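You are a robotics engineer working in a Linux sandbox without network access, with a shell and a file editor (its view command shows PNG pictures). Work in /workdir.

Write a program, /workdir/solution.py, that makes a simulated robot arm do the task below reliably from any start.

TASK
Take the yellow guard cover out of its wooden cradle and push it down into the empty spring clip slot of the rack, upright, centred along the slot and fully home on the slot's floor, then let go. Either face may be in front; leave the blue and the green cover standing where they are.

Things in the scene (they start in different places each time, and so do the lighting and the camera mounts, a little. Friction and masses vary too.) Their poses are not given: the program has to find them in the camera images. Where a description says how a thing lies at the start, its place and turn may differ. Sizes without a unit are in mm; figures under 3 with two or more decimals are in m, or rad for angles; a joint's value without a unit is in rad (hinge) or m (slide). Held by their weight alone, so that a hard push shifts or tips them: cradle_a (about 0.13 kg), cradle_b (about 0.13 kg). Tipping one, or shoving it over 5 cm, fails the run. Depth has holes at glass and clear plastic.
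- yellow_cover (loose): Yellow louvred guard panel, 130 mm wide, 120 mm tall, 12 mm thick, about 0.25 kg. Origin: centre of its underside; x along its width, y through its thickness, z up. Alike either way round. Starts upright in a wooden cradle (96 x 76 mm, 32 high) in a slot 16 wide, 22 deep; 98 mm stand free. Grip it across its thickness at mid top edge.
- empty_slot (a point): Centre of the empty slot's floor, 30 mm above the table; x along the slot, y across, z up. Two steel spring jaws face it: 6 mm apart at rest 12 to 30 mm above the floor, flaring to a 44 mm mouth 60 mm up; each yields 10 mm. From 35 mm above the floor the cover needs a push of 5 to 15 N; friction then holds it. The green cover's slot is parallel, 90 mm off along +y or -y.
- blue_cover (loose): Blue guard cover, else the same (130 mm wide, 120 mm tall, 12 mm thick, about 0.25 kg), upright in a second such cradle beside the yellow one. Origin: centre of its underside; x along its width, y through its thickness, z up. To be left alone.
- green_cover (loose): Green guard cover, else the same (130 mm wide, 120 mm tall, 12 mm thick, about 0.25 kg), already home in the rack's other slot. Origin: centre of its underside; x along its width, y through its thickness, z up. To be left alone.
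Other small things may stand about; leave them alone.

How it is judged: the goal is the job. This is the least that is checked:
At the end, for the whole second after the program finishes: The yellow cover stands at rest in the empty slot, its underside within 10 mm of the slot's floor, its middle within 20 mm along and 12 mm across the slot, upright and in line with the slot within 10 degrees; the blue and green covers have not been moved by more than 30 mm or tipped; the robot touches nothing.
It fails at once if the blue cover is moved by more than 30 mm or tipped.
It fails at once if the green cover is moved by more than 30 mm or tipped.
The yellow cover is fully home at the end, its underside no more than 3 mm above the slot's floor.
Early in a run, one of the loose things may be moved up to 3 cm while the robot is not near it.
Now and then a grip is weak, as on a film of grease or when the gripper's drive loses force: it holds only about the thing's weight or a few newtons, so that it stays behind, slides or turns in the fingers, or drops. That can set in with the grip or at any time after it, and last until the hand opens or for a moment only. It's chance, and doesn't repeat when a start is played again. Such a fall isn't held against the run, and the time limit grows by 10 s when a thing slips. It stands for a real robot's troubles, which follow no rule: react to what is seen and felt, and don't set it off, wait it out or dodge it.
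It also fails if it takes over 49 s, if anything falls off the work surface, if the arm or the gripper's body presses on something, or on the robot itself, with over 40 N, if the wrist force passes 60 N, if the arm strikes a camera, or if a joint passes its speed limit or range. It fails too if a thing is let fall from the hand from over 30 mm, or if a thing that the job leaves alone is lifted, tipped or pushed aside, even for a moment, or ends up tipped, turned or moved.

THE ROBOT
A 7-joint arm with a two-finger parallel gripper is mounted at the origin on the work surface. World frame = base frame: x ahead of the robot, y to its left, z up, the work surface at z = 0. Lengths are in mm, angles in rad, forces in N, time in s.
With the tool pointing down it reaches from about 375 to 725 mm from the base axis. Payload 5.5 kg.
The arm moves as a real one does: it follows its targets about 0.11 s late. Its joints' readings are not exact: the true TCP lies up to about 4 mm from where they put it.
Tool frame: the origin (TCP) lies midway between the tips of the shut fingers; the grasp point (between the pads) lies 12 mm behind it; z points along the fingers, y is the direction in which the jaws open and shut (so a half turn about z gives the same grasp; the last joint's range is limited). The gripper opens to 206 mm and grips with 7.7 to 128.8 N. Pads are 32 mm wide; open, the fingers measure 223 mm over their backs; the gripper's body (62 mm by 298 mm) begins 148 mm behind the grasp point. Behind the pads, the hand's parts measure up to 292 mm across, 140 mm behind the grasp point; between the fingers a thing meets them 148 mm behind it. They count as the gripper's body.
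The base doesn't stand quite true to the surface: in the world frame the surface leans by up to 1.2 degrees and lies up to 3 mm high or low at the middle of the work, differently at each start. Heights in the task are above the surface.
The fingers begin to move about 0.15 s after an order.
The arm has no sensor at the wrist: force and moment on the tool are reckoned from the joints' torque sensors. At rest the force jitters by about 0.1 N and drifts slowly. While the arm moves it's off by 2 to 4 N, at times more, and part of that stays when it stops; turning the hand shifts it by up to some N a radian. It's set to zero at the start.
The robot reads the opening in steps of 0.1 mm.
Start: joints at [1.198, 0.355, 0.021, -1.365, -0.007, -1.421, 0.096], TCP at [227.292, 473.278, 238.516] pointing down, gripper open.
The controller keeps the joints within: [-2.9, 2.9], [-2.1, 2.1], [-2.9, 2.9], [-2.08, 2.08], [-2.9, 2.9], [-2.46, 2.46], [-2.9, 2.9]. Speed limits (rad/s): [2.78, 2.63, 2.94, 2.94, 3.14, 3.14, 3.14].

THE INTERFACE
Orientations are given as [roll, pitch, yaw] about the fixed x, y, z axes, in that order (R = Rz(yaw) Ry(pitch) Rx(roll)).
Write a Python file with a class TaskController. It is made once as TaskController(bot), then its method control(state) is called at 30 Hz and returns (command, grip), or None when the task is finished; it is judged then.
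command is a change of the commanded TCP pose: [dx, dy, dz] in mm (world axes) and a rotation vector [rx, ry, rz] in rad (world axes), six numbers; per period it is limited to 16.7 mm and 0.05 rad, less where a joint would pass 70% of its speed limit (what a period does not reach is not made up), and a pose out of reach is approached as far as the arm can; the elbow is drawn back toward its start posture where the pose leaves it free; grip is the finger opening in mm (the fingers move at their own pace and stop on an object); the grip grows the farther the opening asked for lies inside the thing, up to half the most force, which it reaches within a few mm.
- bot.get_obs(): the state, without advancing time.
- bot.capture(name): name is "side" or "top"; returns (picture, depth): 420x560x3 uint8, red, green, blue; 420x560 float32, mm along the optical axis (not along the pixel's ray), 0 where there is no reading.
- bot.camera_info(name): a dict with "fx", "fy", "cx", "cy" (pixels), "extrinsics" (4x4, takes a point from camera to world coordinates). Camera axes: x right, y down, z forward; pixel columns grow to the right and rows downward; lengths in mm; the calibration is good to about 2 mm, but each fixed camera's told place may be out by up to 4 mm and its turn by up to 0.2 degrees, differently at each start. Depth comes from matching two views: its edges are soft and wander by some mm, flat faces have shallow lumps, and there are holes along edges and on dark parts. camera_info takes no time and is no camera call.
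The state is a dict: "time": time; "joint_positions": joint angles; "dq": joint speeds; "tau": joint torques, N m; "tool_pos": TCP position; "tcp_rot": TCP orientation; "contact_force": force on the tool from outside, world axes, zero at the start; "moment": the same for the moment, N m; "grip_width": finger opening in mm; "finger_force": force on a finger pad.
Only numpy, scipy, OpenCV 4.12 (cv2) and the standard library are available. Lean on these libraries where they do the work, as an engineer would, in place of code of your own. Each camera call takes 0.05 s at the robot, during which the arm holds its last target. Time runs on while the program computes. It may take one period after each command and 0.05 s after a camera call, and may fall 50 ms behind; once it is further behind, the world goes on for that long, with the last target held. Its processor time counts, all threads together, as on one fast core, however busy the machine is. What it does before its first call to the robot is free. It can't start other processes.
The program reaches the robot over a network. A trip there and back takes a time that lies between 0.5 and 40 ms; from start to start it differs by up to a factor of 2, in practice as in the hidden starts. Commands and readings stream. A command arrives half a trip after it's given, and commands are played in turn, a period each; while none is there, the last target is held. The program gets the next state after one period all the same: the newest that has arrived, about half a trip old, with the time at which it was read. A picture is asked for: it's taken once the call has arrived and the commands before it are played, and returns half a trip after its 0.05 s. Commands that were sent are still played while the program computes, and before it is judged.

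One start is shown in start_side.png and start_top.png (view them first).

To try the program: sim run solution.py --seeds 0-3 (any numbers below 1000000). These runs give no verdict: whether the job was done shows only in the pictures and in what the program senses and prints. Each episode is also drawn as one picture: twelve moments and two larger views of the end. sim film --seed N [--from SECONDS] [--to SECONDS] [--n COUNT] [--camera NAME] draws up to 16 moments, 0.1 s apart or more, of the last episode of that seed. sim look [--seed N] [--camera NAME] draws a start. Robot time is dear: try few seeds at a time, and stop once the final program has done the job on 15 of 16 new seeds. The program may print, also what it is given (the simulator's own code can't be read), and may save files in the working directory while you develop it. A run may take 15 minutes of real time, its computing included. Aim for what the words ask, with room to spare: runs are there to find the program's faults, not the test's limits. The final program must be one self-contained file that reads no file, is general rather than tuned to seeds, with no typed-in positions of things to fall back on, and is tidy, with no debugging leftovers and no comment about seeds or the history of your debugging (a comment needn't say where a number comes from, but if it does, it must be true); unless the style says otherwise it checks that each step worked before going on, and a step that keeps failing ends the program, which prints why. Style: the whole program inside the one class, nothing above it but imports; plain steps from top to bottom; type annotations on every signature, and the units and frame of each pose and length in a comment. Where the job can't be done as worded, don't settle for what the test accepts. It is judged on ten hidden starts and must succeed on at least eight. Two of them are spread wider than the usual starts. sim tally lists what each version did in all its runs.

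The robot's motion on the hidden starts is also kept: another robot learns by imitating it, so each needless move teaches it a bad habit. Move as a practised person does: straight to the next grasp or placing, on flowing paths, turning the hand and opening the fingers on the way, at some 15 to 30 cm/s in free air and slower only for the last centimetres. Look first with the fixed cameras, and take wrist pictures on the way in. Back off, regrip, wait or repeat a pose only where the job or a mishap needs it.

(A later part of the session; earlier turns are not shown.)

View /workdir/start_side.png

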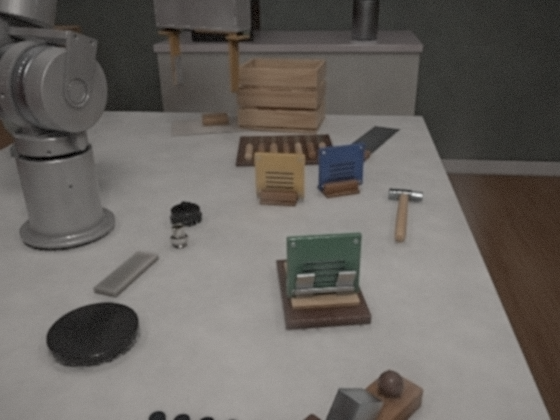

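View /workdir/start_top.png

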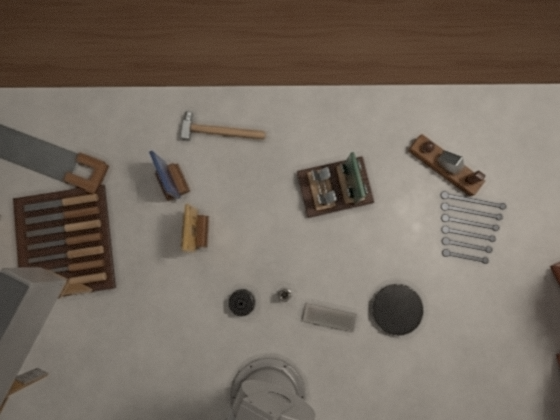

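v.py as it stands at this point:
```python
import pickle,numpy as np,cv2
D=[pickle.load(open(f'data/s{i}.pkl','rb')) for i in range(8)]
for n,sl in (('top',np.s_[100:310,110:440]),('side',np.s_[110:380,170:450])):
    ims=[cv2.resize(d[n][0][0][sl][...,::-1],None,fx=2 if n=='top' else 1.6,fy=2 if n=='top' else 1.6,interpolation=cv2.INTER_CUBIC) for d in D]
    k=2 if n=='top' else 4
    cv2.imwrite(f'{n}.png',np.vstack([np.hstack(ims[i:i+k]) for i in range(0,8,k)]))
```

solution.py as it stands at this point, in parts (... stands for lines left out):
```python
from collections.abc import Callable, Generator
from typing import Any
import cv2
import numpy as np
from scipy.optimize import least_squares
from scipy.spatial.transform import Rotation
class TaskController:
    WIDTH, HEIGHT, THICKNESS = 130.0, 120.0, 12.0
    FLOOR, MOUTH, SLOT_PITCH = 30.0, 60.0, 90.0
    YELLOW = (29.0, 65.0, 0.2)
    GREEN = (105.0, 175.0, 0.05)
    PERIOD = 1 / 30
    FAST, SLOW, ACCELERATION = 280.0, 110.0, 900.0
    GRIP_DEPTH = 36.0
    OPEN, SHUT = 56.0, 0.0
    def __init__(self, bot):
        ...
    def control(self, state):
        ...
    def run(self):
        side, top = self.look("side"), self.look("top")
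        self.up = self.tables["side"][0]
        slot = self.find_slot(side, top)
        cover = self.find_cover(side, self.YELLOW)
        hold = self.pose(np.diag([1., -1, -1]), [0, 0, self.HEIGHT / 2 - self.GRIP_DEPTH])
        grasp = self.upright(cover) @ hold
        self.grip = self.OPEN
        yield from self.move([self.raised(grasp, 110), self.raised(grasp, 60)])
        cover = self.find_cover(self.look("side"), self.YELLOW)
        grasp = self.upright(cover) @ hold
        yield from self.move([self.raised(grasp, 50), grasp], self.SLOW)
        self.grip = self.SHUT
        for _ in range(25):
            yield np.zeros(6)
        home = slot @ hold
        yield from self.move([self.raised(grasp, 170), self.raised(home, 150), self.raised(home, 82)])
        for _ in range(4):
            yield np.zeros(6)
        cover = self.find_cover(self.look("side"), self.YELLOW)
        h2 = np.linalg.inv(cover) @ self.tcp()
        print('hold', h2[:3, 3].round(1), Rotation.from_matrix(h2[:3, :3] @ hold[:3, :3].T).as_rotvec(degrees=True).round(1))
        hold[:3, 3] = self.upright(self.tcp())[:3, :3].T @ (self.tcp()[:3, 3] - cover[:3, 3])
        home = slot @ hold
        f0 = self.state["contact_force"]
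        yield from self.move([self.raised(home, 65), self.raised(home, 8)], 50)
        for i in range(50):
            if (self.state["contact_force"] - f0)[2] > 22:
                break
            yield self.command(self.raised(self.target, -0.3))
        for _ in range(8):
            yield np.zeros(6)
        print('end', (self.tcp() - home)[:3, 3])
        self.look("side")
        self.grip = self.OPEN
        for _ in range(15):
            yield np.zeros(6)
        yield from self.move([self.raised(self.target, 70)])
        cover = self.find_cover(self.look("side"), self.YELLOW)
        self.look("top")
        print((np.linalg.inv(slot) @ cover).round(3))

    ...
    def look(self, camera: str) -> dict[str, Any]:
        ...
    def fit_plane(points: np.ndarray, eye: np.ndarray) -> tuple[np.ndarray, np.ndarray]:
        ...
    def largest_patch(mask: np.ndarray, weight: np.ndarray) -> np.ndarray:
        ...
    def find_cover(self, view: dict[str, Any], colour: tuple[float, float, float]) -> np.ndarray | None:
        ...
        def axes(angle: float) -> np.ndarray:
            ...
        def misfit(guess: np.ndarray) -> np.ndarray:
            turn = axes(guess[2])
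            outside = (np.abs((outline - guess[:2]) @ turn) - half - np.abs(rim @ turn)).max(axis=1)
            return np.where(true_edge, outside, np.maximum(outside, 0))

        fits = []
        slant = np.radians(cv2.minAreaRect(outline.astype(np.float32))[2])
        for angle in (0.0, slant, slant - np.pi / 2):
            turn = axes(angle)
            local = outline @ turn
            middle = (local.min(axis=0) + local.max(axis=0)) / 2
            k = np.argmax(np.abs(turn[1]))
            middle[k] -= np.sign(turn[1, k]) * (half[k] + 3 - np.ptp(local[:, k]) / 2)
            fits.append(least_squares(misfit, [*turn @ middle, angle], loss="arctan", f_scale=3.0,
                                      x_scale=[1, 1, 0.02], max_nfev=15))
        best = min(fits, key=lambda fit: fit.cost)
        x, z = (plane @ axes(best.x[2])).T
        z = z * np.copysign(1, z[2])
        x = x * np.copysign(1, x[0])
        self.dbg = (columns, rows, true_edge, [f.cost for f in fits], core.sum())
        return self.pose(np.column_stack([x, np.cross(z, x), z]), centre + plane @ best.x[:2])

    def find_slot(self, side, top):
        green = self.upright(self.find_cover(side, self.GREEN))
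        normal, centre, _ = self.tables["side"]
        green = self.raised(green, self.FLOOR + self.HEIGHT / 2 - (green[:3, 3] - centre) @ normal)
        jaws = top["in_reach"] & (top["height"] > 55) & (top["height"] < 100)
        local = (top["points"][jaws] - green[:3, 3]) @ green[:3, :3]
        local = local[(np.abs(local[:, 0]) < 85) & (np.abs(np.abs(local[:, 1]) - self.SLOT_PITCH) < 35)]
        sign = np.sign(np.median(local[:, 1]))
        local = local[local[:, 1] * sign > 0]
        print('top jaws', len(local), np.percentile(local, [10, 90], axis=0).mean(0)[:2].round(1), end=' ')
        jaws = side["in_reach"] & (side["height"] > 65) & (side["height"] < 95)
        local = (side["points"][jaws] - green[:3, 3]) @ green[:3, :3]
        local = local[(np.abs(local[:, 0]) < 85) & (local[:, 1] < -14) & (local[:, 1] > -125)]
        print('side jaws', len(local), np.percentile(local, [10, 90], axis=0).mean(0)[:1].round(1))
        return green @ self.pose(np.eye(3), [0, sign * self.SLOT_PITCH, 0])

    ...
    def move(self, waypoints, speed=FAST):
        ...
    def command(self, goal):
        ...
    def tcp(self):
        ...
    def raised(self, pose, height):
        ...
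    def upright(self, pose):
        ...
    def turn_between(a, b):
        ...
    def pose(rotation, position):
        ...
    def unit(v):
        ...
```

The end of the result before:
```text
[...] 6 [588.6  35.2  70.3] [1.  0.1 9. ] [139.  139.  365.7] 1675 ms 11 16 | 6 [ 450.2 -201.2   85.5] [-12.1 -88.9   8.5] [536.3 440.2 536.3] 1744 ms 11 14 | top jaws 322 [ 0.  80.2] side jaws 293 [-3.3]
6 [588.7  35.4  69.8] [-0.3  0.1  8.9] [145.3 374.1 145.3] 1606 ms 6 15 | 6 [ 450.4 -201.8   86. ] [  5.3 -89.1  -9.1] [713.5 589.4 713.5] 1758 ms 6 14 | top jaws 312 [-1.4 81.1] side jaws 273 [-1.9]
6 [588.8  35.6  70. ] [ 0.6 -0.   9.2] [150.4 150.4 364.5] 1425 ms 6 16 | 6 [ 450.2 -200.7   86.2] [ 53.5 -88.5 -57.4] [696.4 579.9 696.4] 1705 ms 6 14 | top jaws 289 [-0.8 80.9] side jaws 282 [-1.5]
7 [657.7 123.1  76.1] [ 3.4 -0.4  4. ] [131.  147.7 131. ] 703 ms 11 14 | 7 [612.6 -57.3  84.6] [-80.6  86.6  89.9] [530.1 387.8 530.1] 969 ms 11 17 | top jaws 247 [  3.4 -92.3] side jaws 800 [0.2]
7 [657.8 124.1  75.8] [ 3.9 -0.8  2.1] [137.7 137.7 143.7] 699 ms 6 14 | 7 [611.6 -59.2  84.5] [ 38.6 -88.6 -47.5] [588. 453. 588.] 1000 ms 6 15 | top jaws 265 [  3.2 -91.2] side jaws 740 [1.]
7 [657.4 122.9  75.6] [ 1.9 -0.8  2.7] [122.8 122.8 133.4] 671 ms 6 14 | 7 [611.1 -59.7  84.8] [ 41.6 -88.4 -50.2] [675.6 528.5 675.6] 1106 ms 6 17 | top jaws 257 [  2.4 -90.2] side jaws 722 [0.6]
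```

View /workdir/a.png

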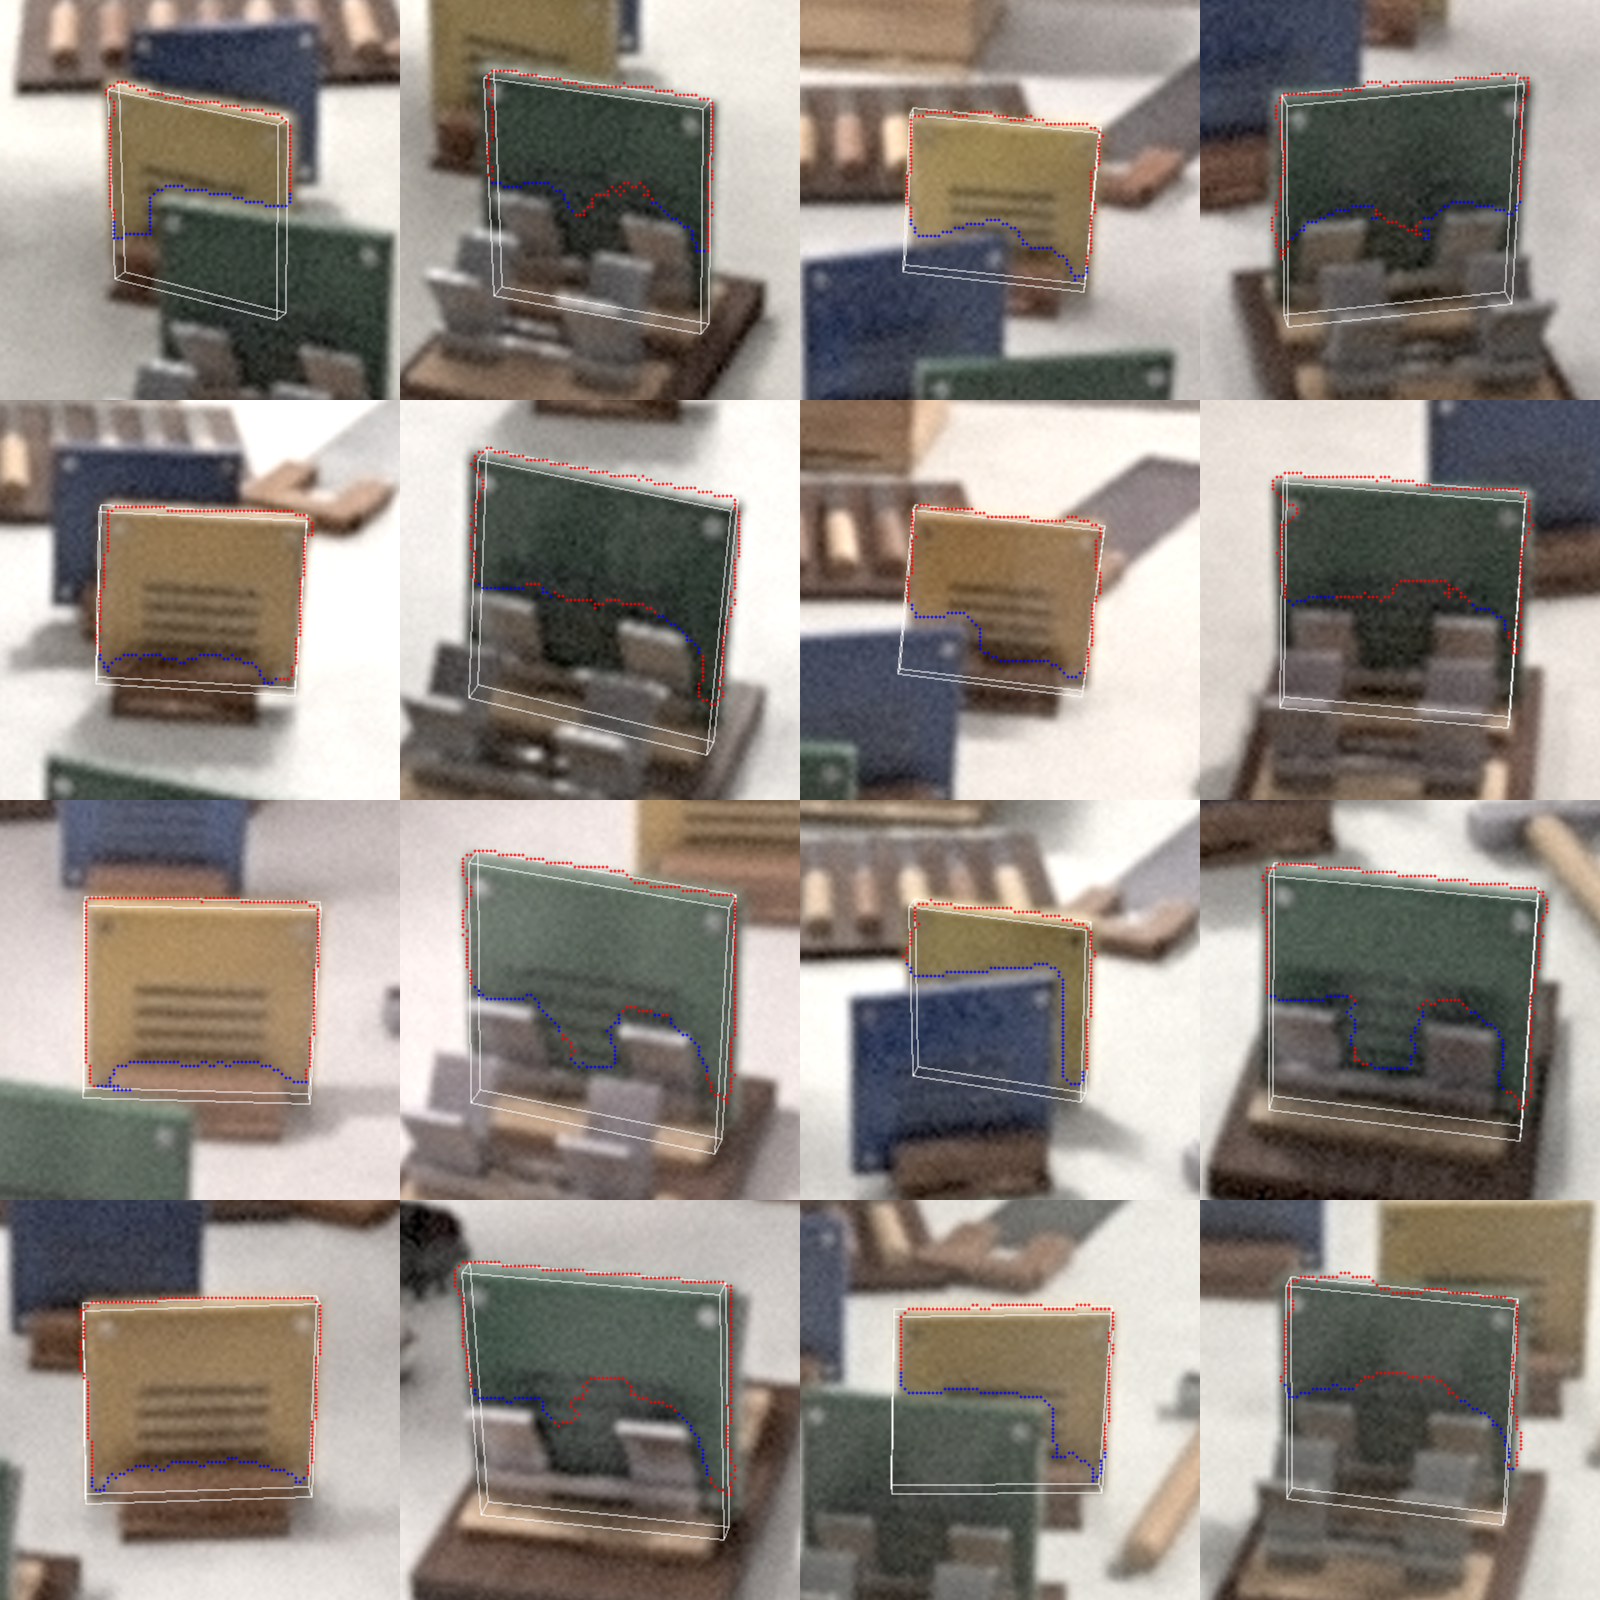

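```bash
cd /workdir; python3 - <<'E'
s=open('solution.py').read()
s=s.replace("""- half - np.abs(rim @ turn)).max(axis=1)
            return np.where(true_edge, outside, np.maximum(outside, 0))""","""- half - np.abs(rim @ turn)).max(axis=1) - guess[3]
            return np.where(true_edge, outside, np.maximum(outside, 0))""")
s=s.replace("for angle in (0.0, slant, slant - np.pi / 2):","slant = (slant + np.pi / 4) % (np.pi / 2) - np.pi / 4\n        for angle in (slant, slant + np.pi / 2 if abs(normal[2]) > 0.5 else 0.0):")
s=s.replace("middle, angle]","middle, angle, 0]").replace("[1, 1, 0.02]","[1, 1, 0.02, 1]")
s=s.replace("centre + plane @ best.x[:2])","centre + plane @ best.x[:2] + z * (self.HEIGHT / 2 - self.GRIP_DEPTH))")
s=s.replace("[0, 0, self.HEIGHT / 2 - self.GRIP_DEPTH])","[0, 0, 0])").replace("self.FLOOR + self.HEIGHT / 2 -","self.FLOOR + self.HEIGHT - self.GRIP_DEPTH -")
open('solution.py','w').write(s)
E
sed -i 's/\[-60,60\]/[-84,36]/' off.py; python3 off.py
cat > mk.py <<'E'
import sys
s=open('solution.py').read().replace('class TaskController','class Base')
s+='''
import pickle
class TaskController(Base):
    def __init__(self, bot):
        self.log=[];self.caps=[];me=self
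        class B:
            def get_obs(s): return bot.get_obs()
            def camera_info(s,n): return bot.camera_info(n)
            def capture(s,n):
                r=bot.capture(n); me.caps.append((n,r,bot.get_obs())); return r
        super().__init__(B())
    def control(self, state):
        r=super().control(state)
        if r is not None: r=self.tamper(state,r)
        self.log.append((state,self.target.copy(),self.grip))
        if r is None or (self.__dict__.get('often') and len(self.log)%150==0):
            I={n:self.bot.camera_info(n) for n in ('side','top')}
            name='data/r%d.pkl'%int(I['top']['extrinsics'][0][3]*100)
            pickle.dump((self.log,self.caps,I),open(name,'wb'))
            if r is None: print(name)
        return r
    def tamper(self,state,r): return r
'''
if len(sys.argv)>1: s+=open(sys.argv[1]).read()
open('dev.py','w').write(s)
E
cat > lg.py <<'E'
import pickle,sys,numpy as np
np.set_printoptions(suppress=True,linewidth=170,precision=1)
L,C,I=pickle.load(open(f'data/r{sys.argv[1]}.pkl','rb'))
a,b,k=map(float,sys.argv[2:5])
print([(c[0],round(c[2]['time'],2)) for c in C])
for s,T,g in L[::int(k)]:
    if a<=s['time']<=b: print('%.2f'%s['time'],s['tool_pos'],T[:3,3]-s['tool_pos'],'F',s['contact_force'],'M',(s['moment']*1e3).astype(int),'g %.0f %.1f %.1f'%(g,s['grip_width'],s['finger_force']))
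E
python3 mk.py; sim run dev.py --seeds 0
```

```text
0 [494.2 130.8  96.6] [  0.3  -0.3 -24.3] [72.3 72.3] 650 ms 18 18 | 0 [559.9 -79.8 116.4] [  0.1  -1.1 -16.7] [281.7 281.7] 1030 ms 18 15 | top jaws 262 [  4.3 -89.5] side jaws 721 [4.8]
0 [494.3 129.6  96.1] [ -2.1  -0.8 -25.6] [72.9 72.9] 577 ms 9 13 | 0 [560.  -80.5 117.2] [  2.2  -1.1 -16.2] [291.7 291.7] 1026 ms 9 12 | top jaws 280 [  3.2 -90. ] side jaws 732 [4.]
0 [494.5 129.6  96.7] [ -2.1  -0.9 -24.7] [70.3 70.3] 694 ms 6 13 | 0 [559.8 -79.8 116.9] [  2.4  -1.  -16.4] [304.6 304.6] 829 ms 6 12 | top jaws 272 [  3.  -90.8] side jaws 675 [4.2]
1 [593.5 326.8  89. ] [ 3.2  3.  -3.9] [106.4 106.4] 827 ms 11 12 | 1 [ 639.6 -101.7  109.9] [ 2.1 -0.7 15.7] [254. 254.] 1038 ms 11 13 | top jaws 314 [ -0.8 -94.8] side jaws 801 [-2.4]
1 [593.7 327.4  88.3] [-0.   2.7 -2.5] [116.8 116.8] 894 ms 6 12 | 1 [ 639.5 -101.7  109.5] [ 1.6 -0.2 16.4] [212.8 212.8] 1257 ms 6 17 | top jaws 315 [ -2.8 -94.1] side jaws 871 [-3.5]
1 [593.9 326.5  89.1] [ 3.5  3.3 -2.7] [96.5 96.5] 907 ms 6 12 | 1 [ 639.5 -102.2  109.7] [ 1.1 -0.4 16.1] [299. 299.] 1184 ms 6 14 | top jaws 298 [ -3.  -95.7] side jaws 805 [-2.]
2 [595.9 194.8  96.9] [ 0.6 -0.1  0.4] [139.2 139.2] 1211 ms 13 13 | 2 [ 606.6 -207.1  113.1] [  0.2   0.5 -14. ] [394.6 394.6] 1155 ms 13 12 | top jaws 296 [ -4.  -96.8] side jaws 884 [-2.5]
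2 [595.8 193.5  97.1] [ 1.3 -0.2  1.9] [125.7 125.7] 1197 ms 6 15 | 2 [ 606.6 -206.9  113.4] [  0.9   0.4 -14.1] [345.6 345.6] 1265 ms 6 14 | top jaws 306 [ -2.2 -96.9] side jaws 941 [-1.6]
2 [595.8 194.9  96.7] [ 0.1 -0.4 -0.1] [135.5 135.5] 1255 ms 11 13 | 2 [ 606.6 -206.6  113.1] [  1.4   0.6 -14. ] [458.9 458.9] 1442 ms 11 14 | top jaws 309 [ -3.8 -97.2] side jaws 969 [-0.9]
3 [634.8 331.4  91.7] [-1.8  0.  -3.2] [102.6 102.6] 758 ms 14 13 | 3 [ 510.  -111.   111.7] [0.3 1.  2.9] [425.6 425.6] 1121 ms 14 13 | top jaws 265 [ -4.2 -97.1] side jaws 834 [-3.4]
3 [634.7 331.9  91.5] [-0.5 -0.1 -1.9] [99.8 99.8] 829 ms 6 13 | 3 [ 510.2 -109.8  111.2] [-0.3  1.   3.1] [440.7 440.7] 1100 ms 6 15 | top jaws 290 [ -6.9 -94.4] side jaws 847 [-2.5]
3 [634.9 330.   91.8] [-1.1  0.  -2.2] [97.1 97.1] 827 ms 6 12 | 3 [ 509.8 -110.9  111.2] [0.2 0.4 2.8] [428.3 428.5] 1044 ms 6 13 | top jaws 283 [ -4.  -96.9] side jaws 880 [-2.5]
4 [654.5  30.4  93.5] [-0.7  0.7 -0.4] [51.5 51.5] 1704 ms 14 13 | 4 [ 585.1 -229.7  115.7] [ -0.3   2.5 -14.5] [295.8 295.8] 1830 ms 14 15 | top jaws 283 [ -0.8 -93. ] side jaws 953 [-1.6]
4 [654.4  29.8  93.8] [ 0.2  0.6 -1.1] [29.4 29.4] 1737 ms 6 13 | 4 [ 585.4 -229.9  115.7] [ -1.    2.3 -14.7] [271.4 271.4] 1809 ms 6 14 | top jaws 287 [ -2.8 -92.2] side jaws 1017 [-0.6]
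4 [654.4  29.1  94.4] [ 0.9  0.9 -0.7] [40. 40.] 1649 ms 6 13 | 4 [ 585.1 -229.8  115.6] [ -0.3   2.1 -15.7] [269.1 269.1] 1855 ms 6 14 | top jaws 278 [  0.1 -91.9] side jaws 1003 [1.2]
5 [580.4 243.1 104.3] [  8.    1.7 -13.1] [133.9 133.9] 300 ms 15 16 | 5 [ 661.4 -217.2  116.3] [ 2.3 -0.1 -7. ] [236.5 237.5] 1850 ms 15 14 | top jaws 262 [-3.  93.6] side jaws 263 [-2.9]
5 [580.5 245.2 103.8] [12.   2.9 -8.4] [129.9 129.9] 223 ms 6 17 | 5 [ 661.4 -216.9  116.1] [ 1.9 -0.1 -7.1] [280.7 280.7] 1815 ms 6 14 | top jaws 278 [-2.4 93.9] side jaws 323 [-3.3]
5 [581.1 241.5 104.4] [  1.    0.8 -12.7] [99.5 99.5] 347 ms 10 16 | 5 [ 661.3 -217.1  116.1] [ 1.1 -0.3 -7.2] [459.8 459.8] 1922 ms 10 14 | top jaws 253 [-1.9 93.8] side jaws 284 [-2.5]
6 [589.3  34.9  95.4] [1. 0. 9.] [114.5 114.5] 1675 ms 11 14 | 6 [ 450.2 -201.1  118. ] [-0.2  1.4 -3.6] [374.6 374.6] 1744 ms 11 13 | top jaws 319 [ 0.4 80.2] side jaws 297 [-2.8]
6 [589.3  35.6  95. ] [-0.3  0.1  8.9] [118.3 118.3] 1606 ms 6 13 | 6 [ 450.5 -201.9  118.7] [ 0.1  1.1 -3.8] [546.2 546.2] 1758 ms 6 14 | top jaws 312 [-1.1 81.1] side jaws 273 [-1.6]
6 [589.5  35.5  95.3] [ 0.6 -0.   9.2] [114. 114.] 1425 ms 6 13 | 6 [ 450.3 -201.4  118.8] [ 1.2  1.3 -3.8] [519. 519.] 1705 ms 6 13 | top jaws 290 [-0.6 81.5] side jaws 266 [-1.3]
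7 [659.9 121.7 102.8] [ 3.4 -0.5  4. ] [52.9 52.9] 703 ms 11 12 | 7 [612.5 -59.3 118.1] [ 3.4  0.6 -9.5] [384.5 384.5] 969 ms 11 17 | top jaws 247 [  2.9 -90.8] side jaws 775 [-0.3]
7 [659.8 122.4 102.4] [ 3.9 -0.9  2.1] [48.2 48.2] 699 ms 6 13 | 7 [612.  -59.7 118. ] [ 0.9  1.2 -8.9] [447.6 447.6] 1000 ms 6 16 | top jaws 265 [  2.5 -91.2] side jaws 741 [0.3]
7 [659.7 122.1 102.5] [ 1.9 -0.8  2.7] [47.2 47.2] 671 ms 7 13 | 7 [611.7 -60.4 118.6] [ 1.1  1.3 -8.5] [527.9 527.9] 1106 ms 7 16 | top jaws 257 [  1.5 -90.2] side jaws 721 [-0.4]
seed 0: stopped at 9.15 s: the force at the wrist passed 60 N (9.15 s, 0.07 s of it while the program computed)
  peaks (forces smoothed over 0.04 s; joint_speed as a share of its limit): {'wrist_N': 61.18, 'joint_speed': 0.22}
  printed:
    top jaws 280 [  2.7 -89.9] side jaws 716 [3.5]
    hold [ 0.3  2.3 -0.2] [ 0.  -0.7 -0.2]
seed 0 drawn, picture: /workdir/pics/film_9_0.png
1 run
```

View /workdir/pics/film_9_0.png

```bash
cd /workdir; ls . data; sed -i "s/if r is None or (self.__dict__.get('often') and len(self.log)%150==0):/if r is None or (np.linalg.norm(state['contact_force'])>45):/" mk.py; python3 mk.py; sim run dev.py --seeds 0; ls data; python3 lg.py 37560 0 6 3;  python3 lg.py 37560 6 10 1
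```

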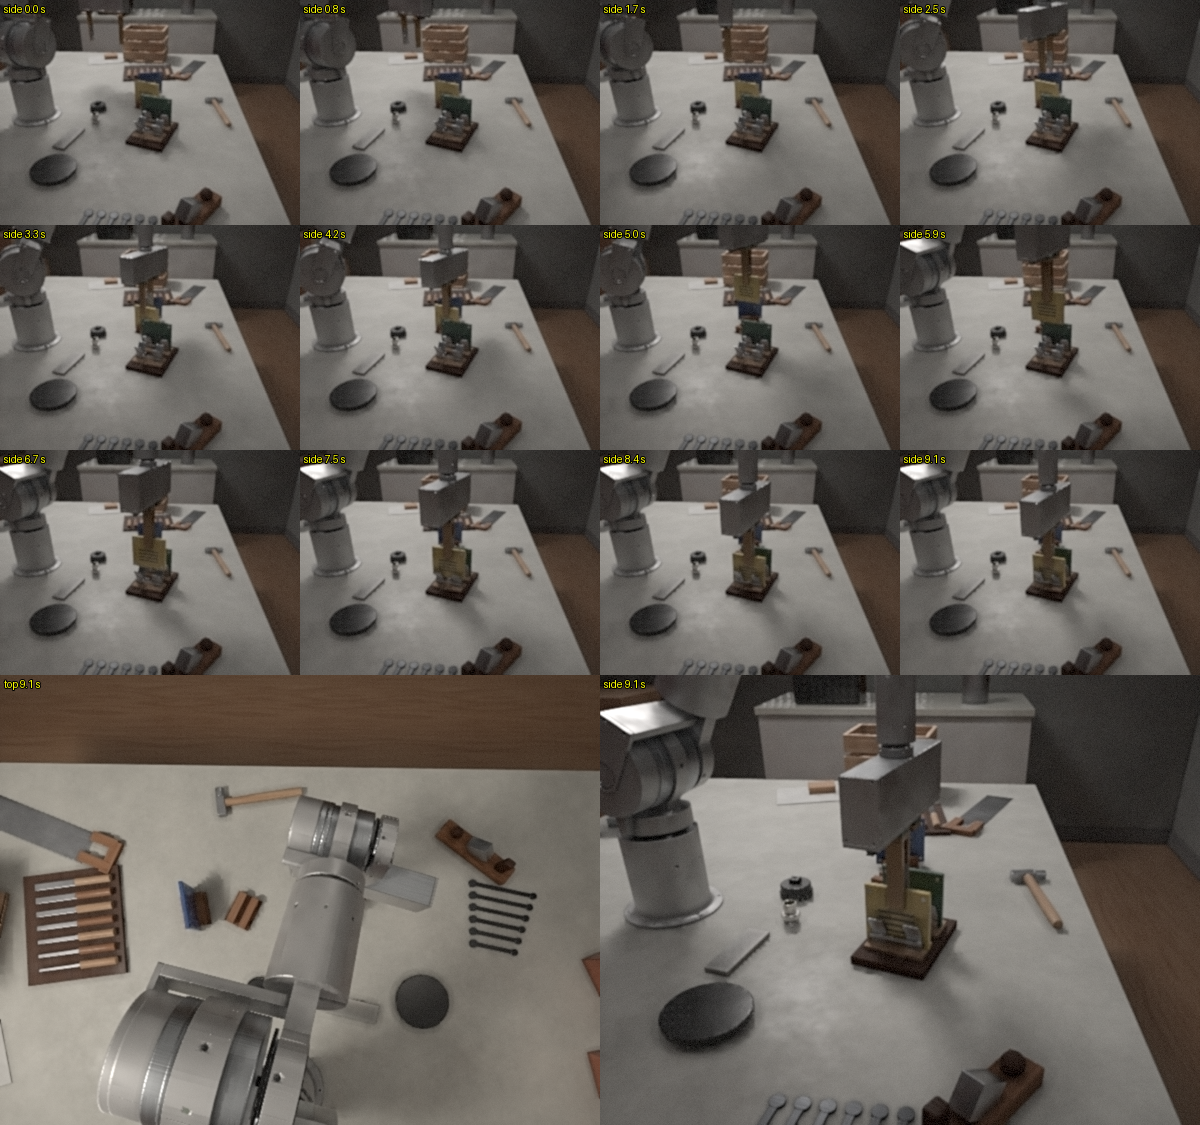

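```text
.:
a.png
b.png
data
dev.py
lg.py
mk.py
off.py
pics
probe.py
side.png
solution.py
start_side.png
start_top.png
top.png
v.py
v2.py
v3.py

data:
s0.pkl
s1.pkl
s2.pkl
s3.pkl
s4.pkl
s5.pkl
s6.pkl
s7.pkl
seed 0: stopped at 9.17 s: the force at the wrist passed 60 N (9.17 s, 0.06 s of it while the program computed)
  peaks (forces smoothed over 0.04 s; joint_speed as a share of its limit): {'wrist_N': 61.1, 'joint_speed': 0.23}
  printed:
    top jaws 280 [  2.7 -89.9] side jaws 716 [3.5]
    hold [-1.5  3.7 -2.2] [-0.4 -1.2 -1.1]
seed 0 drawn, picture: /workdir/pics/film_10_0.png
1 run
r37560.pkl
s0.pkl
s1.pkl
s2.pkl
s3.pkl
s4.pkl
s5.pkl
s6.pkl
s7.pkl
[('side', 0.07), ('top', 0.13), ('side', 2.7), ('side', 6.38)]
0.00 [227.1 472.9 238.1] [ 0.5 -0.6 -0.1] F [0. 0. 0.] M [-1 -1 -2] g 56 205.5 0.0
0.29 [227.1 472.9 238.1] [ 4.7 -6.  -0.6] F [ 0.  -0.1 -0.1] M [ 4  4 -1] g 56 205.5 0.0
0.39 [227.7 472.5 238.3] [ 12.5 -16.5  -1.8] F [-1.5  1.7 -0. ] M [194 157  22] g 56 203.7 0.0
0.49 [233.3 467.3 238.5] [ 19.3 -27.2  -3.5] F [-2.3  3.  -0.5] M [327 285  32] g 56 183.9 0.0
0.59 [244.3 452.4 236.8] [ 21.4 -29.2  -3.5] F [-1.2  2.6 -1.8] M [281  64 -37] g 56 159.0 0.0
0.69 [258.5 432.1 234.7] [ 20.4 -25.9  -2.9] F [-0.7  0.8 -0.8] M [127  87 -17] g 56 133.5 0.0
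0.79 [272.4 413.8 233.2] [ 19.7 -24.4  -3. ] F [ 0.2  1.4 -0.4] M [237 -42 -56] g 56 108.0 0.0
0.89 [285.6 397.2 231.8] [ 19.6 -24.8  -3.3] F [ 0.6  0.6 -0.9] M [  84 -125  -50] g 56 82.3 0.0
0.99 [298.6 380.7 230.3] [ 19.7 -25.1  -3.4] F [ 2.1  0.8 -0.7] M [  93 -372 -115] g 56 60.8 0.0
1.09 [311.6 364.2 228.5] [ 19.9 -25.6  -3.2] F [ 1.1 -0.3 -0.4] M [ -72 -185  -46] g 56 56.6 0.0
1.19 [324.7 347.6 226.7] [ 19.9 -25.9  -3. ] F [ 1.8  0.5 -0.3] M [  74 -314  -96] g 56 56.1 0.0
1.29 [337.9 330.9 225.2] [ 19.9 -26.1  -3.2] F [ 1.2 -1.2  0.5] M [-154 -205  -48] g 56 56.0 0.0
1.39 [351.1 314.2 224.5] [ 19.8 -26.3  -4.1] F [ 2.1  0.2 -1.9] M [ -67 -369 -105] g 56 56.0 0.0
1.49 [364.5 297.6 224.5] [ 19.6 -26.6  -5.7] F [ 2.6 -1.1 -0.5] M [-234 -427 -126] g 56 56.0 0.0
1.59 [377.4 280.5 223.4] [ 19.8 -26.4  -6.2] F [ 2.5 -0.5  0.1] M [-135 -406 -120] g 56 56.0 0.0
1.69 [389.2 262.4 220.6] [ 21.2 -25.2  -5. ] F [ 2.2 -1.5 -0.9] M [-292 -363 -125] g 56 56.0 0.0
1.79 [400.9 244.6 217.9] [ 22.6 -24.3  -3.9] F [ 2.9 -1.8 -1.2] M [-370 -528 -173] g 56 56.0 0.0
1.89 [414.  227.8 216.3] [ 22.7 -24.4  -3.9] F [ 3.5 -1.9 -1. ] M [-371 -558 -185] g 56 56.0 0.0
1.99 [427.3 211.1 214.9] [ 22.5 -24.7  -4.2] F [ 3.7 -2.2 -1.1] M [-442 -614 -206] g 56 56.0 0.0
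2.09 [440.6 194.4 213.4] [ 22.3 -24.8  -4.5] F [ 2.4 -2.9 -1.5] M [-557 -377 -163] g 56 56.0 0.0
2.19 [454.2 177.7 211.7] [ 21.6 -24.8  -8.2] F [ 3.3 -3.5 -0.2] M [-618 -569 -236] g 56 56.0 0.0
2.29 [467.3 161.  209.1] [ 20.1 -22.8 -17.8] F [ 1.7 -3.4  0.8] M [-591 -284 -165] g 56 56.0 0.0
2.39 [481.1 145.2 202.1] [ 12.2 -14.5 -28.1] F [ 2.9 -5.2  0.7] M [-867 -421 -242] g 56 56.0 0.0
2.49 [494.  132.7 189.1] [  0.5  -3.5 -28.8] F [ 4.9 -6.4 -0.1] M [-1069  -694  -319] g 56 56.0 0.0
2.59 [498.5 124.1 172.9] [ -4.    5.1 -17.7] F [ 5.6 -6.6 -0.3] M [-1009  -864  -337] g 56 56.0 0.0
2.77 [492.5 126.3 156.4] [ 2.   3.2 -7. ] F [ 2.9 -5.7 -1.7] M [-1052  -533  -367] g 56 56.0 0.0
2.87 [495.  131.2 155.3] [ -0.6  -1.5 -16.9] F [ 2.3 -6.6  0.7] M [-1176  -405  -353] g 56 56.0 0.0
2.97 [498.8 133.2 149.1] [ -4.4  -3.3 -21.7] F [ 5.1 -5.1  2.4] M [-884 -806 -341] g 56 56.0 0.0
3.07 [496.  132.2 135.9] [ -1.6  -2.2 -19.4] F [ 5.8 -5.1 -0. ] M [-901 -986 -403] g 56 56.0 0.0
3.17 [493.  130.7 122.2] [  1.3  -0.6 -16.8] F [ 4.1 -6.2 -0.9] M [-1059  -750  -378] g 56 56.0 0.0
3.27 [493.3 130.3 110.9] [  1.   -0.  -14.3] F [ 3.7 -6.   1.1] M [-970 -673 -333] g 56 56.0 0.0
3.37 [494.1 130.4 100.9] [ 0.2 -0.2 -5. ] F [ 3.5 -6.4 -0.1] M [-1048  -595  -319] g 0 56.0 0.0
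3.47 [492.6 130.   94.9] [1.7 0.2 1. ] F [ 2.2 -5.3 -0.5] M [-856 -447 -264] g 0 56.0 0.0
3.57 [493.  129.9  94. ] [1.3 0.4 1.9] F [ 2.3 -5.3  0.7] M [-860 -414 -252] g 0 48.9 0.0
3.67 [494.  130.2  94. ] [0.3 0.1 1.9] F [ 2.2 -5.5 -0.1] M [-924 -373 -251] g 0 26.2 0.0
3.77 [494.7 130.6  94.8] [-0.4 -0.3  1.1] F [ 1.9 -5.2 -3.7] M [-864 -341 -266] g 0 11.8 64.4
3.87 [494.4 130.6  95.5] [-0.2 -0.4  0.4] F [ 2.2 -5.7 -3.8] M [-995 -352 -268] g 0 11.8 64.4
3.97 [494.3 130.6  95.9] [ 0.  -0.3 -0. ] F [ 2.2 -5.6 -4. ] M [-972 -348 -264] g 0 11.8 64.4
4.07 [494.4 130.6  96.2] [-0.1 -0.3 -0.3] F [ 2.2 -5.2 -3.7] M [-918 -348 -258] g 0 11.8 64.4
4.17 [494.5 130.6  96.3] [-0.2 -0.4  0.6] F [ 2.2 -5.3 -4. ] M [-922 -362 -258] g 0 11.8 64.4
4.27 [494.5 130.6  96.3] [-0.2 -0.5  9.6] F [ 2.  -5.4 -4.6] M [-956 -303 -259] g 0 11.8 64.4
4.37 [494.6 130.3  98.7] [-0.2 -0.4 25.1] F [ 3.8 -5.  -7.7] M [-953 -552 -267] g 0 11.8 64.4
4.47 [490.  128.7 109.6] [ 4.5  0.9 40.6] F [ 2.7 -5.7 -7.5] M [-981 -490 -326] g 0 11.8 64.4
4.57 [490.6 128.6 131.5] [ 4.1  0.7 46.7] F [ 3.5 -5.8 -6.8] M [-1047  -548  -311] g 0 11.8 64.4
4.67 [492.8 129.  160.3] [ 2.2 -1.5 45.8] F [ 2.8 -5.4 -5.6] M [-960 -396 -264] g 0 11.8 64.4
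4.77 [494.6 129.1 189.8] [  1.6 -10.4  42.7] F [ 3.4 -5.3 -4.7] M [-975 -540 -318] g 0 11.8 64.4
4.87 [495.6 125.9 217.7] [  3.2 -25.8  35.1] F [ 2.6 -4.1 -4.4] M [-846 -369 -316] g 0 11.8 64.4
4.97 [498.2 114.8 242.3] [  4.1 -40.2  20.4] F [ 2.  -2.3 -3.2] M [-574 -261 -247] g 0 11.8 64.4
5.07 [503.1  93.7 259.5] [  3.1 -46.4   5.3] F [ 3.8 -3.3 -1.3] M [-620 -596 -304] g 0 11.8 64.4
5.17 [507.2  66.2 266.3] [  2.7 -46.4  -1.8] F [ 2.9 -5.3 -2.1] M [-849 -480 -269] g 0 11.8 64.4
5.27 [509.6  37.6 267.5] [  4.1 -45.3  -3.4] F [ 3.8 -4.9 -2.9] M [-807 -596 -287] g 0 11.8 64.4
5.37 [512.    9.2 267.7] [  5.5 -44.3  -3.9] F [ 2.8 -3.6 -2.9] M [-600 -448 -236] g 0 11.8 64.4
5.47 [515.5 -19.4 267.6] [  5.8 -43.2  -4.1] F [ 3.  -4.1 -3.2] M [-681 -494 -245] g 0 11.8 64.4
5.57 [519.4 -47.1 267.4] [  5.7 -43.   -4.2] F [ 3.3 -4.4 -3.6] M [-746 -530 -260] g 0 11.8 64.4
5.67 [523.2 -74.1 267. ] [  5.6 -43.3  -6.6] F [ 4.5 -4.2 -3.2] M [-737 -723 -304] g 0 11.8 64.4
5.77 [ 527.5 -101.4  266.2] [  4.9 -41.6 -15.6] F [ 2.9 -3.3 -2.5] M [-540 -432 -221] g 0 11.8 64.4
5.87 [ 530.6 -128.4  261.8] [  4.2 -32.7 -30.9] F [ 4.  -3.9 -0.7] M [-605 -666 -274] g 0 11.8 64.4
5.97 [ 534.7 -152.6  249.5] [  0.9 -14.5 -38.4] F [ 3.9 -6.8 -0.3] M [-1032  -618  -274] g 0 11.8 64.4
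[('side', 0.07), ('top', 0.13), ('side', 2.7), ('side', 6.38)]
6.00 [ 536.8 -159.2  243.6] [ -1.2  -8.5 -37.7] F [ 5.3 -6.1 -1. ] M [-935 -818 -249] g 0 11.8 64.4
6.03 [ 538.  -164.4  237. ] [ -2.4  -3.5 -35.4] F [ 5.3 -6.6 -1.9] M [-988 -830 -243] g 0 11.8 64.4
6.07 [ 538.2 -168.   229.9] [ -2.6   0.1 -31.8] F [ 5.4 -6.6 -2.9] M [-1001  -851  -264] g 0 11.8 64.4
6.10 [ 537.5 -170.1  222.8] [ -1.9   2.2 -27.2] F [ 4.6 -5.8 -4.4] M [-922 -709 -242] g 0 11.8 64.4
6.13 [ 536.3 -171.1  216.1] [ -0.7   3.1 -22. ] F [ 3.8 -6.7 -5.2] M [-1070  -617  -280] g 0 11.8 64.4
6.17 [ 535.  -171.1  210.2] [  0.7   3.1 -16.1] F [ 4.2 -5.6 -4.9] M [-871 -741 -301] g 0 11.8 64.4
6.20 [ 533.8 -170.5  205.3] [  1.8   2.6 -11.1] F [ 4.5 -4.7 -5. ] M [-779 -780 -327] g 0 11.8 64.4
6.23 [ 533.  -169.9  201.4] [ 2.6  2.  -7.3] F [ 3.6 -6.3 -5.6] M [-1032  -646  -328] g 0 11.8 64.4
6.27 [ 532.7 -169.2  198.8] [ 3.   1.3 -4.6] F [ 3.4 -5.6 -6.1] M [-949 -608 -310] g 0 11.8 64.4
6.30 [ 532.7 -168.4  197.2] [ 2.9  0.7 -4.1] F [ 3.2 -4.9 -5.4] M [-824 -578 -298] g 0 11.8 64.4
6.41 [ 535.1 -166.7  196.5] [ 0.5 -0.7 -5. ] F [ 4.4 -5.  -2.9] M [-875 -735 -290] g 0 11.8 64.4
6.44 [ 535.5 -166.4  196.4] [ 0.  -0.7 -6.5] F [ 3.6 -4.7 -3.3] M [-828 -614 -279] g 0 11.8 64.4
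6.47 [ 536.  -166.3  196.4] [-0.5 -0.6 -8.1] F [ 2.8 -4.5 -2.9] M [-782 -497 -267] g 0 11.8 64.4
6.51 [ 536.8 -166.4  196.2] [-1.4 -0.2 -9.6] F [ 2.2 -4.7 -2.7] M [-784 -407 -259] g 0 11.8 64.4
6.54 [ 538.1 -166.6  195.8] [ -2.7   0.3 -10.9] F [ 3.2 -5.  -2.2] M [-829 -531 -260] g 0 11.8 64.4
6.58 [ 539.2 -166.9  195. ] [ -3.8   0.7 -11.7] F [ 3.8 -4.9 -1.8] M [-797 -632 -241] g 0 11.8 64.4
6.61 [ 539.8 -166.8  193.5] [ -4.4   0.9 -11.9] F [ 4.1 -4.9 -1.8] M [-822 -674 -252] g 0 11.8 64.4
6.64 [ 539.6 -166.5  191.6] [ -4.3   0.8 -11.6] F [ 4.2 -4.7 -1.7] M [-740 -680 -254] g 0 11.8 64.4
6.67 [ 539.  -166.1  189.3] [ -3.7   0.5 -11. ] F [ 4.  -4.  -2.1] M [-639 -674 -243] g 0 11.8 64.4
6.71 [ 538.  -165.6  186.8] [ -2.7   0.2 -10.1] F [ 4.6 -3.7 -2.8] M [-605 -769 -287] g 0 11.8 64.4
6.74 [ 536.9 -165.2  184.3] [-1.7 -0.1 -9.3] F [ 3.6 -3.8 -3. ] M [-635 -610 -262] g 0 11.8 64.4
6.78 [ 536.1 -164.8  181.9] [-0.8 -0.3 -8.6] F [ 3.1 -3.9 -3.3] M [-639 -541 -253] g 0 11.8 64.4
6.81 [ 535.4 -164.6  179.8] [-0.2 -0.4 -8.1] F [ 2.7 -4.  -3.5] M [-662 -463 -230] g 0 11.8 64.4
6.84 [ 535.1 -164.5  177.8] [ 0.1 -0.4 -7.8] F [ 2.8 -4.  -3.9] M [-700 -482 -236] g 0 11.8 64.4
6.88 [ 534.9 -164.5  176. ] [ 0.2 -0.3 -7.7] F [ 2.8 -3.5 -3.4] M [-582 -484 -220] g 0 11.8 64.4
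6.91 [ 535.  -164.5  174.4] [ 0.2 -0.2 -7.7] F [ 2.9 -3.6 -2.5] M [-592 -532 -224] g 0 11.8 64.4
6.94 [ 535.1 -164.5  172.9] [-0.  -0.1 -7.9] F [ 3.  -3.9 -2.5] M [-630 -532 -232] g 0 11.8 64.4
6.97 [ 535.3 -164.5  171.4] [-0.2  0.1 -8. ] F [ 2.8 -3.9 -2.3] M [-619 -492 -215] g 0 11.8 64.4
7.01 [ 535.5 -164.5  169.9] [-0.4  0.1 -8.2] F [ 2.8 -4.3 -2.8] M [-711 -482 -219] g 0 11.8 64.4
7.04 [ 535.6 -164.4  168.3] [-0.5  0.2 -8.3] F [ 2.9 -4.5 -2.8] M [-761 -503 -238] g 0 11.8 64.4
7.08 [ 535.7 -164.4  166.7] [-0.6  0.2 -8.3] F [ 2.9 -4.2 -2.5] M [-698 -505 -231] g 0 11.8 64.4
7.11 [ 535.7 -164.3  165. ] [-0.6  0.2 -8.3] F [ 2.6 -4.  -2.5] M [-659 -473 -219] g 0 11.8 64.4
7.14 [ 535.6 -164.2  163.3] [-0.5  0.1 -8.3] F [ 2.8 -3.7 -2.2] M [-607 -498 -208] g 0 11.8 64.4
7.17 [ 535.5 -164.   161.6] [-0.5  0.1 -8.3] F [ 3.1 -3.9 -2.2] M [-628 -567 -234] g 0 11.8 64.4
7.21 [ 535.4 -163.9  159.9] [-0.4  0.1 -8.2] F [ 3.4 -3.6 -2.7] M [-604 -597 -239] g 0 11.8 64.4
7.24 [ 535.3 -163.8  158.2] [-0.3  0.  -8.1] F [ 4.  -3.7 -3.1] M [-629 -671 -260] g 0 11.8 64.4
7.28 [ 535.3 -163.7  156.5] [-0.3 -0.  -8.1] F [ 4.1 -4.  -3. ] M [-659 -716 -277] g 0 11.8 64.4
7.31 [ 535.2 -163.6  154.8] [-0.2 -0.1 -8.1] F [ 4.  -4.7 -3.1] M [-795 -680 -286] g 0 11.8 64.4
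7.34 [ 535.2 -163.6  153.1] [-0.2 -0.1 -8.1] F [ 3.8 -4.9 -3. ] M [-819 -633 -280] g 0 11.8 64.4
7.38 [ 535.2 -163.5  151.4] [-0.2 -0.1 -8.1] F [ 3.8 -4.7 -2.7] M [-792 -637 -277] g 0 11.8 64.4
7.41 [ 535.2 -163.5  149.8] [-0.2 -0.1 -8.1] F [ 3.9 -4.9 -2.8] M [-824 -680 -292] g 0 11.8 64.4
7.44 [ 535.2 -163.6  148.2] [-0.2  0.  -8.1] F [ 3.4 -7.7 -0.8] M [-1852  -552  -426] g 0 11.8 64.4
7.47 [ 535.2 -163.8  146.6] [-0.2  0.4 -8.2] F [ 3.7 -7.9 -0.7] M [-1938  -585  -448] g 0 11.8 64.4
7.51 [ 535.1 -164.1  145. ] [-0.2  0.6 -8.3] F [ 3.8 -6.7  1.7] M [-1450  -653  -526] g 0 11.8 64.4
7.54 [ 535.2 -164.   143.4] [-0.3  0.6 -8.4] F [ 4.3 -5.2  2.9] M [-1054  -712  -592] g 0 11.8 64.4
7.58 [ 535.3 -163.9  141.8] [-0.4  0.5 -8.5] F [ 4.3 -5.2  3.8] M [-1065  -683  -614] g 0 11.8 64.4
7.61 [ 535.4 -163.8  140.3] [-0.5  0.5 -8.6] F [ 1.4 -4.4 26.9] M [-875   59 -659] g 0 11.8 64.4
7.64 [ 535.5 -163.6  138.6] [-0.6  0.3 -8.6] F [ 3.  -4.5 -2.8] M [-970 -326 -666] g 0 11.8 64.4
7.67 [ 535.5 -163.4  136.9] [-0.6  0.1 -8.5] F [ 3.8 -5.  -2.4] M [-1128  -650  -676] g 0 11.8 64.4
7.71 [ 535.4 -163.2  135.1] [-0.5 -0.1 -8.4] F [ 4.6 -5.6 -1.5] M [-1283  -770  -699] g 0 11.8 64.4
7.74 [ 535.3 -163.   133.3] [-0.4 -0.2 -8.2] F [ 4.7 -5.1 -1.5] M [-1202  -777  -687] g 0 11.8 64.4
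7.78 [ 535.1 -163.   131.5] [-0.2 -0.2 -8.1] F [ 4.7 -5.1 -1.6] M [-1179  -775  -682] g 0 11.8 64.4
7.81 [ 534.9 -163.   129.7] [-0.1 -0.2 -8. ] F [ 4.6 -5.4 -1.6] M [-1211  -742  -694] g 0 11.8 64.4
7.84 [ 534.9 -163.   128. ] [-0.  -0.2 -7.9] F [ 4.4 -5.6 -1.1] M [-1206  -707  -694] g 0 11.8 64.4
7.88 [ 534.8 -162.9  126.3] [ 0.  -0.2 -7.9] F [ 4.5 -5.5 -0.8] M [-1209  -721  -694] g 0 11.8 64.4
7.91 [ 534.8 -162.9  124.6] [ 0.  -0.2 -6.5] F [ 4.6 -5.5 -0.9] M [-1190  -728  -704] g 0 11.8 64.4
7.94 [ 534.8 -162.8  123. ] [-0.  -0.3 -5.2] F [ 4.1 -5.9 -1.2] M [-1266  -639  -698] g 0 11.8 64.4
7.97 [ 534.9 -162.8  121.4] [-0.1 -0.3 -3.9] F [ 4.  -6.2 -1.1] M [-1301  -651  -691] g 0 11.8 64.4
8.01 [ 534.8 -162.8  119.9] [ 0.  -0.3 -2.7] F [ 4.4 -6.2 -1.4] M [-1300  -759  -681] g 0 11.8 64.4
8.04 [ 534.6 -162.7  118.6] [ 0.3 -0.4 -1.7] F [ 4.9 -5.9 -1.6] M [-1278  -945  -698] g 0 11.8 64.4
8.07 [ 534.3 -162.7  117.8] [ 0.5 -0.4 -1.2] F [ 5.  -5.8 -1.7] M [-1301  -959  -700] g 0 11.8 64.4
8.11 [ 534.2 -162.6  117.3] [ 0.6 -0.5 -1. ] F [ 4.7 -5.7 -1.3] M [-1241  -836  -695] g 0 11.8 64.4
8.14 [ 534.3 -162.6  117.1] [ 0.5 -0.5 -1.1] F [ 3.7 -5.5 -0.9] M [-1136  -504  -694] g 0 11.8 64.4
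8.18 [ 534.4 -162.6  116.9] [ 0.5 -0.5 -1.2] F [ 3.1 -5.4 -1.4] M [-1096  -273  -682] g 0 11.8 64.4
8.21 [ 534.5 -162.6  116.8] [ 0.3 -0.4 -1.4] F [ 2.7 -5.4 -1.4] M [-1083  -165  -680] g 0 11.8 64.4
8.24 [ 534.7 -162.7  116.6] [ 0.1 -0.4 -1.5] F [ 2.6 -5.5 -1.3] M [-1107  -124  -680] g 0 11.8 64.4
8.28 [ 534.9 -162.7  116.4] [-0.  -0.4 -1.6] F [ 2.6 -5.5 -1.2] M [-1114  -155  -668] g 0 11.8 64.4
8.31 [ 535.  -162.7  116.2] [-0.2 -0.3 -1.7] F [ 2.5 -5.6 -0.9] M [-1123  -181  -660] g 0 11.8 64.4
8.34 [ 535.1 -162.8  115.9] [-0.3 -0.3 -1.8] F [ 2.8 -5.8 -0.4] M [-1174  -271  -664] g 0 11.8 64.4
8.38 [ 535.2 -162.8  115.7] [-0.4 -0.3 -1.8] F [ 3.  -6.  -0.7] M [-1205  -339  -664] g 0 11.8 64.4
8.41 [ 535.2 -162.8  115.4] [-0.4 -0.2 -1.8] F [ 2.9 -5.9 -0.4] M [-1197  -378  -662] g 0 11.8 64.4
8.44 [ 535.2 -162.8  115.1] [-0.4 -0.2 -1.9] F [ 3.  -5.9 -0.3] M [-1225  -428  -669] g 0 11.8 64.4
8.47 [ 535.3 -162.8  114.9] [-0.4 -0.2 -1.9] F [ 3.4 -6.1 -0.4] M [-1252  -488  -677] g 0 11.8 64.4
8.51 [ 535.3 -162.8  114.6] [-0.5 -0.2 -1.9] F [ 3.5 -5.8 -0.4] M [-1216  -541  -679] g 0 11.8 64.4
8.54 [ 535.3 -162.8  114.4] [-0.5 -0.2 -2. ] F [ 3.6 -5.9 -0.3] M [-1217  -541  -669] g 0 11.8 64.4
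8.57 [ 535.3 -162.8  114.1] [-0.5 -0.2 -2. ] F [ 3.5 -6.  -0.4] M [-1233  -532  -662] g 0 11.8 64.4
8.61 [ 535.3 -162.8  113.9] [-0.5 -0.3 -2.1] F [ 3.5 -6.1 -0.4] M [-1266  -541  -675] g 0 11.8 64.4
8.64 [ 535.3 -162.8  113.6] [-0.5 -0.3 -2.1] F [ 3.4 -6.1 -0.3] M [-1260  -533  -673] g 0 11.8 64.4
8.68 [ 535.3 -162.8  113.4] [-0.5 -0.2 -2.2] F [ 3.4 -6.2 -0.5] M [-1278  -525  -671] g 0 11.8 64.4
8.71 [ 535.3 -162.8  113.1] [-0.5 -0.3 -2.2] F [ 3.4 -6.2 -0.3] M [-1269  -519  -663] g 0 11.8 64.4
8.74 [ 535.3 -162.8  112.9] [-0.5 -0.3 -2.3] F [ 3.4 -6.1 -0.1] M [-1271  -530  -669] g 0 11.8 64.4
8.78 [ 535.3 -162.8  112.6] [-0.5 -0.3 -2.3] F [ 3.8 -6.2 -0.4] M [-1288  -589  -679] g 0 11.8 64.4
8.81 [ 535.3 -162.8  112.2] [-0.5 -0.3 -2.2] F [ 3.7 -6.1 -0.3] M [-1283  -615  -671] g 0 11.8 64.4
8.84 [ 535.3 -162.8  111.8] [-0.5 -0.3 -2.2] F [ 3.7 -6.1 -0.4] M [-1274  -640  -673] g 0 11.8 64.4
8.88 [ 535.2 -162.8  111.4] [-0.4 -0.3 -2.1] F [ 3.8 -6.1 -0.5] M [-1282  -646  -664] g 0 11.8 64.4
8.91 [ 535.2 -162.7  111.1] [-0.4 -0.3 -2. ] F [ 3.8 -6.1  0.4] M [-1310  -728  -674] g 0 11.8 64.4
8.94 [ 535.3 -162.9  110.9] [-0.5 -0.1 -1.8] F [-0.4 -4.8 32. ] M [-587  714 -659] g 0 11.8 64.4
8.97 [ 535.2 -163.1  110.9] [-0.4  0.1 -1.8] F [-1.8 -2.4 34.9] M [ 352 1067 -668] g 0 11.8 64.4
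9.01 [ 535.2 -163.1  110.9] [-0.4  0.1 -1.8] F [-4.7 -1.2 40.1] M [ 632 1894 -642] g 0 11.8 64.4
9.04 [ 535.3 -163.1  110.9] [-0.5  0.1 -1.8] F [-7.7 -0.4 45.9] M [ 862 2755 -625] g 0 11.8 64.4
9.07 [ 535.3 -163.1  110.9] [-0.5  0.1 -1.8] F [-10.6   0.8  50.8] M [1316 3576 -613] g 0 11.8 64.4
9.11 [ 535.3 -163.2  110.9] [-0.5  0.2 -1.8] F [-11.    1.1  54.2] M [1428 3683 -607] g 0 11.8 64.4
9.14 [ 535.3 -163.2  110.8] [-0.5  0.2 -1.8] F [-12.4   2.2  60.6] M [1739 4072 -602] g 0 11.8 64.5
```

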